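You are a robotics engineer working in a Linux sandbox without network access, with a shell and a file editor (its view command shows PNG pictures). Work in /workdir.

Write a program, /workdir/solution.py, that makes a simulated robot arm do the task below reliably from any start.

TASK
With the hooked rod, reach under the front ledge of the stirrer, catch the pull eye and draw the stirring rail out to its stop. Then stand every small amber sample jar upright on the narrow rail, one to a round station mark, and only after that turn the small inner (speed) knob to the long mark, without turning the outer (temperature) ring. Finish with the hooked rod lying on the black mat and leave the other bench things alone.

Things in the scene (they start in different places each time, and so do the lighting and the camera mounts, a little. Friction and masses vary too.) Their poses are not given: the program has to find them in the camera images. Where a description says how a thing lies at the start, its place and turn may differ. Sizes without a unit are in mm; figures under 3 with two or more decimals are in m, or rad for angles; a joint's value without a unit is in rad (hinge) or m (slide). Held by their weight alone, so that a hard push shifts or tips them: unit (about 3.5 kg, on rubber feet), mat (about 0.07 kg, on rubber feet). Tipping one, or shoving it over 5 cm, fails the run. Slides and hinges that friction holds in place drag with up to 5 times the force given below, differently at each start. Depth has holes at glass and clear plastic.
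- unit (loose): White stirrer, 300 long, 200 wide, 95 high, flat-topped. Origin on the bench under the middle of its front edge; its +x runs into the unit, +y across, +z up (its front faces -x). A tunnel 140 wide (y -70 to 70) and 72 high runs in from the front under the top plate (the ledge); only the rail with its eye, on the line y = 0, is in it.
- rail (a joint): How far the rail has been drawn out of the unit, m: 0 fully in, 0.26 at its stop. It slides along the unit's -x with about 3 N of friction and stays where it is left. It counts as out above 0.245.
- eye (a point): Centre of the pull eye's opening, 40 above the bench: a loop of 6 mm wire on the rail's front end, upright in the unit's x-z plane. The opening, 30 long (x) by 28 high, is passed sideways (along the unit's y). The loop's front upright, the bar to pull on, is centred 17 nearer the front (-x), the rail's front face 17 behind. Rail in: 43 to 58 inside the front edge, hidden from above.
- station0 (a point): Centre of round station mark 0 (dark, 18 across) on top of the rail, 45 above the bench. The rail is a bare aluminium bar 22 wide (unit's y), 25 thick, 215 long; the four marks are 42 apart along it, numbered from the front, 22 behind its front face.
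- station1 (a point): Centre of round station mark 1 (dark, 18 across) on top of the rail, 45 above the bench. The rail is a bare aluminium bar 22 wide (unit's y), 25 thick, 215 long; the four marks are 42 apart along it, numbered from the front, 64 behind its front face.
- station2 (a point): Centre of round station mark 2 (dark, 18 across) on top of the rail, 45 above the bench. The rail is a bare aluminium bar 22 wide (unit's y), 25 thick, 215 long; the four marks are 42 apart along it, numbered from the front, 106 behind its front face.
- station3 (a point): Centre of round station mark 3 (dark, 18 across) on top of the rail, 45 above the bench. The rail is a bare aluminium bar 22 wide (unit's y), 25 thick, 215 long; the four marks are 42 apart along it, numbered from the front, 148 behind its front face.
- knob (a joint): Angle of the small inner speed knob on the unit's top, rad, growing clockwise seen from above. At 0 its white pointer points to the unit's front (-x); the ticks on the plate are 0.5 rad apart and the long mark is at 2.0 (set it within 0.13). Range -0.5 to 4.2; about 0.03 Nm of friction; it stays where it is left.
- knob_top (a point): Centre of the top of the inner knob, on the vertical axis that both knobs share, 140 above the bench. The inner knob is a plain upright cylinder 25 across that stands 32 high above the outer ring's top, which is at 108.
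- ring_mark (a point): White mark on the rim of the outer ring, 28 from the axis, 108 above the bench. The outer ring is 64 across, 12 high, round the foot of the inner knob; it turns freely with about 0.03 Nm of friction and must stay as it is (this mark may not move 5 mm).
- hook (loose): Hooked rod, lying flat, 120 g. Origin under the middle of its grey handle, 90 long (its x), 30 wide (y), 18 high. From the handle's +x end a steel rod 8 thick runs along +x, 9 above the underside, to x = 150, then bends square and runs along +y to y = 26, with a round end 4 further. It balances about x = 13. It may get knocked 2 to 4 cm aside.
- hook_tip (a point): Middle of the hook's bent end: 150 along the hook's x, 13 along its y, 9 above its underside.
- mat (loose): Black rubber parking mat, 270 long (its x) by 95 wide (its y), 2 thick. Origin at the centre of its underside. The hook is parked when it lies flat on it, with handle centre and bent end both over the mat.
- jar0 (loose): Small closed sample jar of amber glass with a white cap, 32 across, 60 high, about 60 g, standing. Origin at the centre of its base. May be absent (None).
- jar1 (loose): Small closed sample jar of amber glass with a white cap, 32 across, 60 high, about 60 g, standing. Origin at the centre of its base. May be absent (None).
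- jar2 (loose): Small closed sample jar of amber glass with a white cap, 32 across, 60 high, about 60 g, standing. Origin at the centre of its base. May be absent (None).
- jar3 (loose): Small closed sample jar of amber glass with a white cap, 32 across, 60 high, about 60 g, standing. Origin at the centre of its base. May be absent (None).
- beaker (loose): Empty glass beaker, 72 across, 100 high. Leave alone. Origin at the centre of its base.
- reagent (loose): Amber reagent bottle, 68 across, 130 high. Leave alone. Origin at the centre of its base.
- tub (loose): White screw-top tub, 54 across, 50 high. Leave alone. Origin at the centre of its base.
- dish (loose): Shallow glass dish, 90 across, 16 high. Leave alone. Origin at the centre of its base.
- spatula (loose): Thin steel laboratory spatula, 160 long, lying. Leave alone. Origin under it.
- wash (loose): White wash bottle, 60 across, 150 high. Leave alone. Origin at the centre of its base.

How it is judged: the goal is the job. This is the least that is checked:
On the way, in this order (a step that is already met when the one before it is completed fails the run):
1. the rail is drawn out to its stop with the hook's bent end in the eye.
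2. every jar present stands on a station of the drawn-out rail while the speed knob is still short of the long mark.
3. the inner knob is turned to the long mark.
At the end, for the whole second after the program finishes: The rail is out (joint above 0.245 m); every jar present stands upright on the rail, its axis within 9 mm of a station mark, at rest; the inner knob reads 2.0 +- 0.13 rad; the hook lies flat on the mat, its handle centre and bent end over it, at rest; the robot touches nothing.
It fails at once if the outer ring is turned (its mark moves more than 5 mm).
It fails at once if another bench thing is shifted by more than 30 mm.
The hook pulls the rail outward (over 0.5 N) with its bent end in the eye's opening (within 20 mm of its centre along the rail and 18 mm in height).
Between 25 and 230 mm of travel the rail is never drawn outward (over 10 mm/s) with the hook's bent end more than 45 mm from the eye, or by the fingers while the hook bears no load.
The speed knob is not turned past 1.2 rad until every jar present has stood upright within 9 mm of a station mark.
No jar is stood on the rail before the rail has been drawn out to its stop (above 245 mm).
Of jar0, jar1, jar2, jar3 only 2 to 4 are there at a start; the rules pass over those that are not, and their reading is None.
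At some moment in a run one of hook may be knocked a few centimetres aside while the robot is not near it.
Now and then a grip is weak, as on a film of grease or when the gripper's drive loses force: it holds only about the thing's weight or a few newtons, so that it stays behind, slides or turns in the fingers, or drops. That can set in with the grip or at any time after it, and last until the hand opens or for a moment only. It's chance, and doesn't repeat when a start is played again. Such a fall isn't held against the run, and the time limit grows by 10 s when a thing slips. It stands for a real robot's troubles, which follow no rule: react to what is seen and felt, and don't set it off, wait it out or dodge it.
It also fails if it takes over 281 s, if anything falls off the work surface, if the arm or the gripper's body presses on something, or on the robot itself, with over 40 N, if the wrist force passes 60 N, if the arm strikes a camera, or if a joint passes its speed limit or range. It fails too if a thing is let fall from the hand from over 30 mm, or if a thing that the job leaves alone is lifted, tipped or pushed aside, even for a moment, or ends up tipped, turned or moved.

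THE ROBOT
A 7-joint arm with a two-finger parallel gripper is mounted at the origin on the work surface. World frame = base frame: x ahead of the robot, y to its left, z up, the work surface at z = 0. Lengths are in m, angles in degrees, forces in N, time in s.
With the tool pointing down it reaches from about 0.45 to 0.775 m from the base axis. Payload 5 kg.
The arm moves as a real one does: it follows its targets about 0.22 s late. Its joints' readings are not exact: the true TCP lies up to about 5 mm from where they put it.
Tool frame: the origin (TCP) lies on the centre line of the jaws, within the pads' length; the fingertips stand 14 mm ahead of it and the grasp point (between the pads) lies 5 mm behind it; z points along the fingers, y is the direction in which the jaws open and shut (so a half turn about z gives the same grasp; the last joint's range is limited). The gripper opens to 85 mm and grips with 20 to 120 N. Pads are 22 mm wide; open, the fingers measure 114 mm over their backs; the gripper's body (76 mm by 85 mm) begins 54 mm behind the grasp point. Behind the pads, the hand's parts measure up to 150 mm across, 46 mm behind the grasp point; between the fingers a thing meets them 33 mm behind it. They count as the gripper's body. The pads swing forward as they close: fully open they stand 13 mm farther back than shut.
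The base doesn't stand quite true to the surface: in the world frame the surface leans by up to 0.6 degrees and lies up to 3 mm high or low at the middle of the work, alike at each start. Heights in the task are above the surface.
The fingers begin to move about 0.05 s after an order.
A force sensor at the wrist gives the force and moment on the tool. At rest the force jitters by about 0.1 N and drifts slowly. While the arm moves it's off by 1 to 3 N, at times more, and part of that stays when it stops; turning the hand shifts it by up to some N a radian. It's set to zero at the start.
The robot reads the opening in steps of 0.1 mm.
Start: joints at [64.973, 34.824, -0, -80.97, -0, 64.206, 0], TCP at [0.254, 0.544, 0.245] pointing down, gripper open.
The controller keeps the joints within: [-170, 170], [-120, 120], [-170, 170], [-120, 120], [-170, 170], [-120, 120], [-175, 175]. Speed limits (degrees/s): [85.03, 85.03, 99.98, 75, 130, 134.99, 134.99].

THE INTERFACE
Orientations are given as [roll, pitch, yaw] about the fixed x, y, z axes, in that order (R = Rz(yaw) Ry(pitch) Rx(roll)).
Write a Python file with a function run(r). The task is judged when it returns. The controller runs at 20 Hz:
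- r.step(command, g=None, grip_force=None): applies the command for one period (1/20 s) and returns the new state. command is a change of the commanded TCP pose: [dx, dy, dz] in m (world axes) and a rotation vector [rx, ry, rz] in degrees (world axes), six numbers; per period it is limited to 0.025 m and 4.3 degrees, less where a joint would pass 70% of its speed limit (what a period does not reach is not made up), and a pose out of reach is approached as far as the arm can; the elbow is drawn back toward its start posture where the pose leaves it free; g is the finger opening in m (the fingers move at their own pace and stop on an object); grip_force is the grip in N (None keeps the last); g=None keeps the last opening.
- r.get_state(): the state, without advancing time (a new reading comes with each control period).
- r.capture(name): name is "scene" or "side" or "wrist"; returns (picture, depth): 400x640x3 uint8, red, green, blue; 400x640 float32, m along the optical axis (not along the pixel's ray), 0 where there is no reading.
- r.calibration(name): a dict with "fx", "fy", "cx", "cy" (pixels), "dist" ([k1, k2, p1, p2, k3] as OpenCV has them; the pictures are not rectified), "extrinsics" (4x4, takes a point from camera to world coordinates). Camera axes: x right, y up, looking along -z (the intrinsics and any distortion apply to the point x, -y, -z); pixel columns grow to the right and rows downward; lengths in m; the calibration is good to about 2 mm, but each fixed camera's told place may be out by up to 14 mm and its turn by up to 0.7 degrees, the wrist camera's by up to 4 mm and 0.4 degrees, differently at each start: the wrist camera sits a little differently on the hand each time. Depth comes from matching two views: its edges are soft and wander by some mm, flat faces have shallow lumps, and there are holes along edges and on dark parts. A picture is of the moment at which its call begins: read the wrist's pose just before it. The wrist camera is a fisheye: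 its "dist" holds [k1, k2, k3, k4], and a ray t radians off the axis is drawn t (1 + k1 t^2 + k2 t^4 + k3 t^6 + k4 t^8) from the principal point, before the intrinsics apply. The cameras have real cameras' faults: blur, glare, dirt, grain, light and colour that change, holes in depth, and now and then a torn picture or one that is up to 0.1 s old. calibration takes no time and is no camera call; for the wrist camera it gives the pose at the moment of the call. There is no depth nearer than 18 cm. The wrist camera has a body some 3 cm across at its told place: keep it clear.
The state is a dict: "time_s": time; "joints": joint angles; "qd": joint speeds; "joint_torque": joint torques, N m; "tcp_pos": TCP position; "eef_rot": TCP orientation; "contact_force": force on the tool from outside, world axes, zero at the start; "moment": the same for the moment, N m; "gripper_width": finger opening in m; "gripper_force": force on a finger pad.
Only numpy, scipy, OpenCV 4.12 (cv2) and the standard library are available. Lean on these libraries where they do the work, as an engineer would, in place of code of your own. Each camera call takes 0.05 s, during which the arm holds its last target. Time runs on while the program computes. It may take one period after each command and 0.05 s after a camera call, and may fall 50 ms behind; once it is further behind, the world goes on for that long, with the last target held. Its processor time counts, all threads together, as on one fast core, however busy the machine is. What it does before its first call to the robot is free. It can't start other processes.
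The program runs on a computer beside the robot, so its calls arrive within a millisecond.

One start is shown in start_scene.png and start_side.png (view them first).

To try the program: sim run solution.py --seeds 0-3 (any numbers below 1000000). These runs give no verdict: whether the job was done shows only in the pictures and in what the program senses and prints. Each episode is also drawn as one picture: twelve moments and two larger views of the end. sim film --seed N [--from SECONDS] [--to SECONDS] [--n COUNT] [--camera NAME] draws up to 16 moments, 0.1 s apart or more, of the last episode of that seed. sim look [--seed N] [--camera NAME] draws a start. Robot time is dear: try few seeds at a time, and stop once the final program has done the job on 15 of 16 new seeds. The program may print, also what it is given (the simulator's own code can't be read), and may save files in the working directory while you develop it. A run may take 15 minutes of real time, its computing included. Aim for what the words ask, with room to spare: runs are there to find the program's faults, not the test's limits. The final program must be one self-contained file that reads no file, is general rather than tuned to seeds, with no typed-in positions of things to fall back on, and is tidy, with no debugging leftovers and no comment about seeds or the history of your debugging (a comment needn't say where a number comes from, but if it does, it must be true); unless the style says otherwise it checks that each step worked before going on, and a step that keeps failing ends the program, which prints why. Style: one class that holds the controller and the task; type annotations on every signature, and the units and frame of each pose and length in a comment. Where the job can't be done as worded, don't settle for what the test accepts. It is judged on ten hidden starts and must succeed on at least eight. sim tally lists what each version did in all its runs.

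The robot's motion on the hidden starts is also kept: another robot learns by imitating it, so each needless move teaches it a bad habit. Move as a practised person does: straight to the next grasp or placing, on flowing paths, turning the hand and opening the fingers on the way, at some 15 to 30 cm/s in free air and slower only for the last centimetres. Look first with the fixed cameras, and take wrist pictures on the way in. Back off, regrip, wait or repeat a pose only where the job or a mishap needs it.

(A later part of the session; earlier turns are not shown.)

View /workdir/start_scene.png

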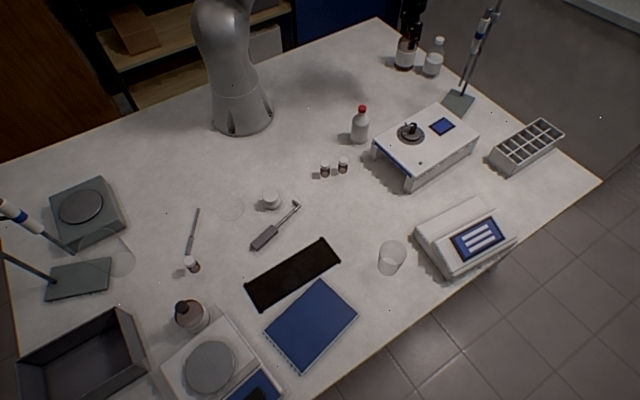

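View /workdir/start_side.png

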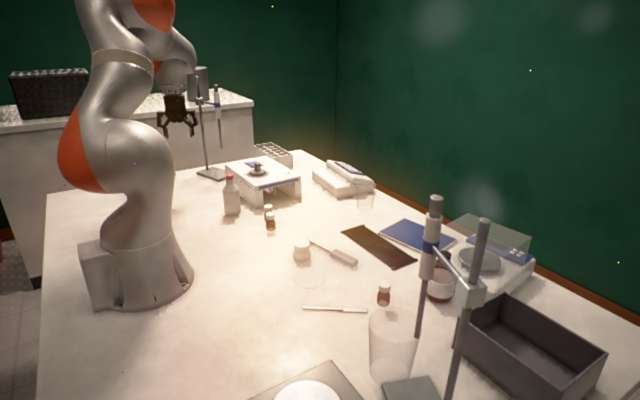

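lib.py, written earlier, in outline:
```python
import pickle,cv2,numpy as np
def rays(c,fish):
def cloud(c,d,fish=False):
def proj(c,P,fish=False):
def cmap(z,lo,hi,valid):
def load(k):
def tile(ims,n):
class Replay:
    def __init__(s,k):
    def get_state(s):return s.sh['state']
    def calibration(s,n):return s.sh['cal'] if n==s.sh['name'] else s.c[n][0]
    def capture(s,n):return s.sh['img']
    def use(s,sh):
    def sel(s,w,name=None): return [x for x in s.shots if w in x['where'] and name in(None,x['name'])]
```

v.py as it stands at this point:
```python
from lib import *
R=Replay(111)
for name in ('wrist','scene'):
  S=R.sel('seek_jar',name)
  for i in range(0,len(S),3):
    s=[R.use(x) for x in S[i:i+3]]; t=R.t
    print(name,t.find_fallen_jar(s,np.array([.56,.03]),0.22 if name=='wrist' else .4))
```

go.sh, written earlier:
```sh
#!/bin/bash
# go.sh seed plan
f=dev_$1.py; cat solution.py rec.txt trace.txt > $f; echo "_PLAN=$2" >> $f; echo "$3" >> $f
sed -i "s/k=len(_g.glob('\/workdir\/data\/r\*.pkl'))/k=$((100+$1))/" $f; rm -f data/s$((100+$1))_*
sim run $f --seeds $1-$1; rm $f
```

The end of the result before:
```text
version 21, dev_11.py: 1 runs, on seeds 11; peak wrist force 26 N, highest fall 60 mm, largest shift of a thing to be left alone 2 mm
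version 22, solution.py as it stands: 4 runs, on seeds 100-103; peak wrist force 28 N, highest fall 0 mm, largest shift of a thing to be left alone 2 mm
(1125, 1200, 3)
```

```bash
cd /workdir && sim run solution.py --seeds 104-109; sim tally | tail -1
```

```text
seed 104: ran (57.38 s, 0.17 s of it while the program computed)
  peaks (forces smoothed over 0.04 s; joint_speed as a share of its limit): {'wrist_N': 23.52, 'joint_speed': 0.52}
  printed:
    The hook is not well on the mat: parking it again.
    Done: rail out, 3 jars on it, knob at 1.99 rad, hook parked.
seed 105: ran (43.91 s, 0.26 s of it while the program computed)
  peaks (forces smoothed over 0.04 s; joint_speed as a share of its limit): {'wrist_N': 20.89, 'joint_speed': 0.48}
  printed:
    The grip gave way: gripping anew.
    Done: rail out, 2 jars on it, knob at 1.98 rad, hook parked.
seed 106: ran (55.33 s, 0.33 s of it while the program computed)
  peaks (forces smoothed over 0.04 s; joint_speed as a share of its limit): {'wrist_N': 23.09, 'joint_speed': 0.56}
  printed:
    Done: rail out, 4 jars on it, knob at 2.00 rad, hook parked.
seed 107: ran (63.93 s, 0.18 s of it while the program computed)
  peaks (forces smoothed over 0.04 s; joint_speed as a share of its limit): {'wrist_N': 20.46, 'joint_speed': 0.55}
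  printed:
    The hook is not well on the mat: parking it again.
    Done: rail out, 4 jars on it, knob at 1.99 rad, hook parked.
seed 108: ran (66.5 s, 0.1 s of it while the program computed)
  peaks (forces smoothed over 0.04 s; joint_speed as a share of its limit): {'wrist_N': 22.98, 'joint_speed': 0.53}
  printed:
    The grip gave way: gripping anew.
    The grip gave way: gripping anew.
    The hook is not well on the mat: parking it again.
    Done: rail out, 4 jars on it, knob at 2.01 rad, hook parked.
seed 109: ran (43.29 s, 0.14 s of it while the program computed)
  peaks (forces smoothed over 0.04 s; joint_speed as a share of its limit): {'wrist_N': 23.78, 'joint_speed': 0.58}
  printed:
    The grip gave way: gripping anew.
    Done: rail out, 2 jars on it, knob at 2.00 rad, hook parked.
seed 104 drawn, picture: /workdir/pics/film_53_104.png
seed 105 drawn, picture: /workdir/pics/film_53_105.png
seed 106 drawn, picture: /workdir/pics/film_53_106.png
seed 107 drawn, picture: /workdir/pics/film_53_107.png
seed 108 drawn, picture: /workdir/pics/film_53_108.png
seed 109 drawn, picture: /workdir/pics/film_53_109.png
6 run
version 22, solution.py as it stands: 10 runs, on seeds 100-109; peak wrist force 28 N, highest fall 0 mm, largest shift of a thing to be left alone 3 mm
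```

```bash
cd /workdir && sim run solution.py --seeds 110-115; sim tally | tail -1
```

```text
seed 110: ran (55.23 s, 0.13 s of it while the program computed)
  peaks (forces smoothed over 0.04 s; joint_speed as a share of its limit): {'wrist_N': 24.72, 'joint_speed': 0.53}
  printed:
    Done: rail out, 4 jars on it, knob at 2.00 rad, hook parked.
seed 111: ran (58.34 s, 0.14 s of it while the program computed)
  peaks (forces smoothed over 0.04 s; joint_speed as a share of its limit): {'wrist_N': 22.95, 'joint_speed': 0.55}
  printed:
    The grip gave way: gripping anew.
    The hook is not well on the mat: parking it again.
    Done: rail out, 3 jars on it, knob at 1.98 rad, hook parked.
seed 112: ran (70.28 s, 0.13 s of it while the program computed)
  peaks (forces smoothed over 0.04 s; joint_speed as a share of its limit): {'wrist_N': 26.71, 'joint_speed': 0.59}
  printed:
    The hook is not well on the mat: parking it again.
    Done: rail out, 4 jars on it, knob at 2.00 rad, hook parked.
seed 113: stopped at 31.94 s: the force at the wrist passed 60 N (31.94 s, 0.11 s of it while the program computed)
  peaks (forces smoothed over 0.04 s; joint_speed as a share of its limit): {'wrist_N': 72.31, 'joint_speed': 0.6}
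seed 114: ran (41.43 s, 0.12 s of it while the program computed)
  peaks (forces smoothed over 0.04 s; joint_speed as a share of its limit): {'wrist_N': 26.11, 'joint_speed': 0.46}
  printed:
    The grip gave way: gripping anew.
    Done: rail out, 2 jars on it, knob at 1.99 rad, hook parked.
seed 115: ran (49.73 s, 0.13 s of it while the program computed)
  peaks (forces smoothed over 0.04 s; joint_speed as a share of its limit): {'wrist_N': 46.75, 'joint_speed': 0.54}
  printed:
    The hook is not well on the mat: parking it again.
    Done: rail out, 2 jars on it, knob at 2.00 rad, hook parked.
seed 110 drawn, picture: /workdir/pics/film_59_110.png
seed 111 drawn, picture: /workdir/pics/film_59_111.png
seed 112 drawn, picture: /workdir/pics/film_59_112.png
seed 113 drawn, picture: /workdir/pics/film_59_113.png
seed 114 drawn, picture: /workdir/pics/film_59_114.png
seed 115 drawn, picture: /workdir/pics/film_59_115.png
6 run
version 22, solution.py as it stands: 16 runs, on seeds 100-115; peak wrist force 72 N, highest fall 0 mm, largest shift of a thing to be left alone 3 mm
```

```bash
cd /workdir && sim film --seed 113 --from 28.9 --to 31.9 --n 12 --camera side; sim film --seed 113 --from 28.9 --to 31.9 --n 12 --camera wrist
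```

View /workdir/pics/film_59_113.png

View /workdir/pics/film_59_115.png

```text
picture: /workdir/pics/part_6_113.png
picture: /workdir/pics/part_7_113.png
```

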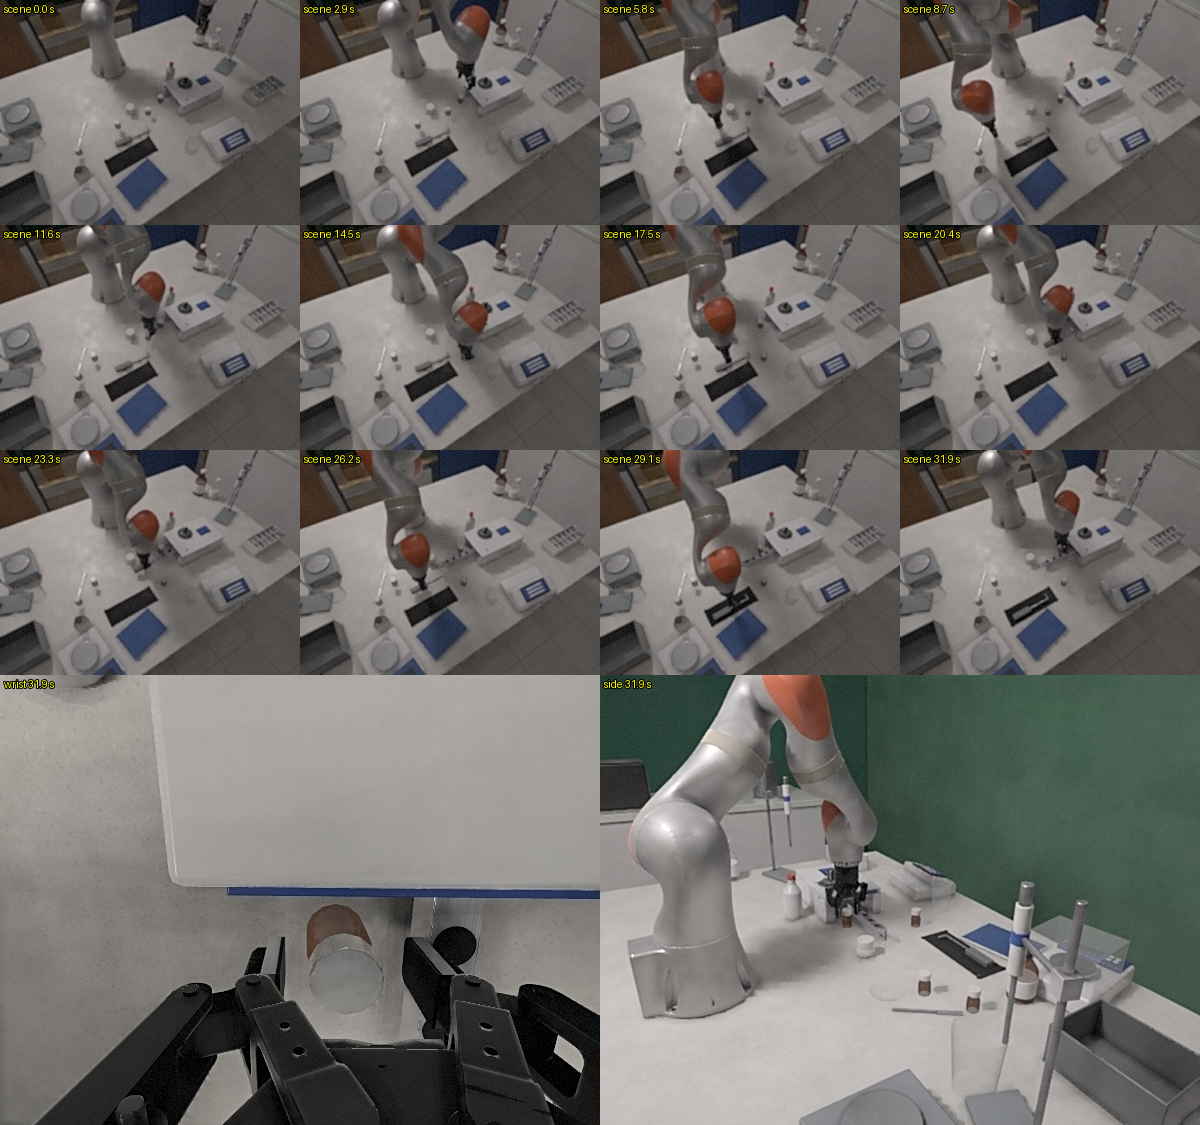

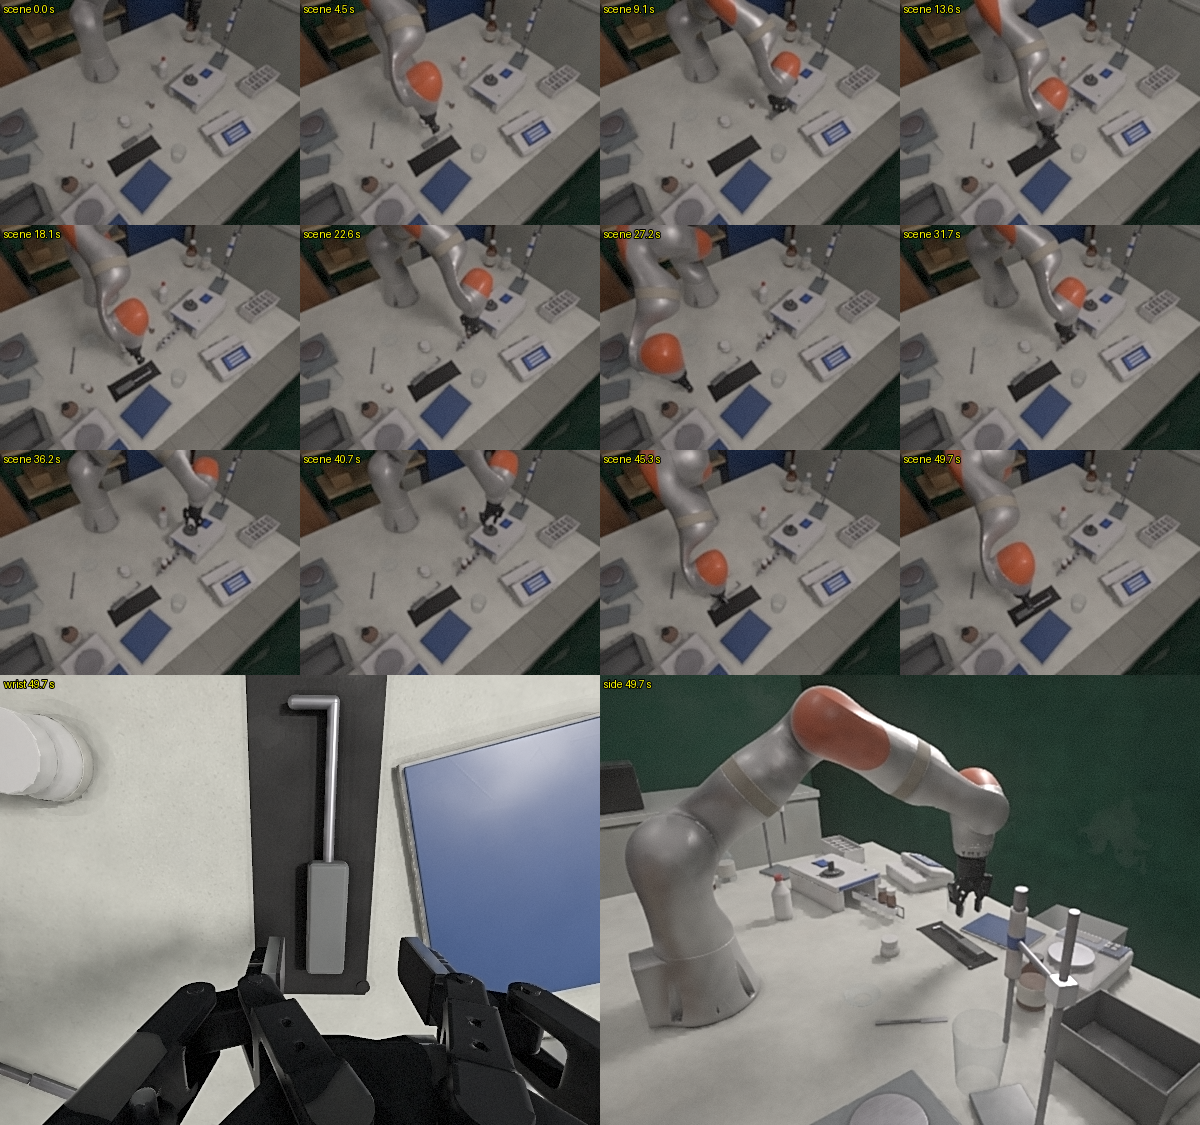

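```bash
cd /workdir && rm -f data/s1*_*.bin; (./go.sh 113 "[]" > o4 2>&1 &  ./go.sh 115 "[]" > o5 2>&1 & wait); cat o4 o5; cat > v.py <<'EOF'
from lib import *
for k in (213,215):
    R=Replay(k)
    sh=R.sel('pick_jar')[0]; R.use(R.sel('measure_unit')[-1]); t=R.t
    print(k,'unit',t.unit,[ (t.to_local(t.unit,j[:2])*1e3).round(0) for j in t.jars])
    for l in R.log:
        if np.linalg.norm(l[0]['contact_force'])>24: print(round(l[0]['time_s'],2),l[0]['contact_force'],l[0]['tcp_pos'],l[3][:5])
EOF
python3 v.py
```

```text
seed 113: stopped at 32.11 s: the force at the wrist passed 60 N (32.11 s, 0.17 s of it while the program computed)
  peaks (forces smoothed over 0.04 s; joint_speed as a share of its limit): {'wrist_N': 72.02, 'joint_speed': 0.6}
  printed:
    saving 213
    [0.4] survey (4, array([-2.7256, -0.8817, -0.3661]))
    [4.5] find_disc ('0.060', array([-3.,  7.]))
    [8.6] set_down (True, 'dz 0.7 doubt 2.5 F 19')
    [11.0] find_disc ('0.060', array([-3.,  5.]))
    [15.2] set_down (True, 'dz 1.0 doubt 2.5 F 2')
    [17.2] measure_hook (array([ 0.009, -0.   ]), array([ 0.5702, -0.1797,  1.4573]))
    [25.3] pull_rail (True, 'eye -204.1', 'drag 5.4', 'peak 17.4')
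    [28.2] set_down (True, 'dz 0.8 doubt 4.5 F 15')
    [31.1] find_disc ('0.060', array([-1.,  4.]))
    [31.2] measure_marks (False, array([0., 0.]))
seed 113 drawn, picture: /workdir/pics/film_60_113.png
1 run
seed 115: ran (50.43 s, 0.17 s of it while the program computed)
  peaks (forces smoothed over 0.04 s; joint_speed as a share of its limit): {'wrist_N': 20.7, 'joint_speed': 0.54}
  printed:
    saving 215
    [0.4] survey (2, array([-0.6587, -0.4605, -4.9787]))
    [4.5] measure_hook (array([ 0.009, -0.   ]), array([ 0.5759, -0.1457,  1.5708]))
    [10.0] follow_unit (False, '0.0', array([-1.6, 11.6,  1.1]))
    [10.7] follow_unit (False, '0.0', array([-3.1, 12.4,  3.4]))
    [11.3] follow_unit (False, '0.0', array([-3.9, 11.6,  3.5]))
    [12.0] follow_unit (False, '0.0', array([-4., 12.,  4.]))
    [12.6] follow_unit (False, '0.0', array([-5.3, 12.2,  4.1]))
    [13.3] follow_unit (False, '0.0', array([-5.5, 12.3,  4.6]))
    [13.9] follow_unit (False, '0.0', array([-5.8, 11.4,  3.3]))
    [14.8] follow_unit (False, '0.0', array([-3.3, 16.4,  3. ]))
    [14.9] pull_rail (True, 'eye -205.7', 'drag 12.4', 'peak 16.7')
    [17.5] set_down (True, 'dz 1.7 doubt 4.5 F 19')
    [20.1] find_disc ('0.060', array([1., 5.]))
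    [20.2] measure_marks (True, array([ 1. , -0.5]))
    [23.1] measure_marks (True, array([-1. , -0.5]))
    [24.2] set_down (True, 'dz 1.0 doubt 2.5 F 10')
    [27.2] find_disc ('0.060', array([-0.,  4.]))
    [32.5] set_down (True, 'dz 1.1 doubt 2.5 F 11')
    [34.4] find_disc ('0.105', array([0., 0.]))
    [34.5] find_disc ('0.105', array([0., 0.]))
    [35.8] find_disc ('0.140', array([-6., -2.]))
    [37.0] read_knob -0.195
    [40.1] read_knob 1.995
    [40.9] hook_parked (False, array([-68.2655,  47.5175,  77.1983,  86.3672]))
    [40.9] The hook is not well on the mat: parking it again.
    [44.1] measure_hook (array([ 0.0105, -0.    ]), array([ 0.5961, -0.226 ,  1.7228]))
    [47.7] set_down (True, 'dz 2.3 doubt 4.5 F 9')
    [49.1] hook_parked (True, array([-63.0284, -10.4838,  86.9716,   2.5162]))
    [49.1] Done: rail out, 2 jars on it, knob at 2.00 rad, hook parked.
seed 115 drawn, picture: /workdir/pics/film_61_115.png
1 run
213 unit [0.4809 0.1804 1.5422] [array([-46.,  44.]), array([-342.,    9.]), array([-154.,    3.]), array([-577.,  -35.])]
32.08 [-6.9955 -1.8443 51.497 ] [0.4476 0.1354 0.0487] ['tick', 'settle', 'descend', 'pick_jar', 'load_rail']
215 unit [0.5524 0.222  1.7506] [array([-134.,  114.]), array([-600.,   96.])]
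```

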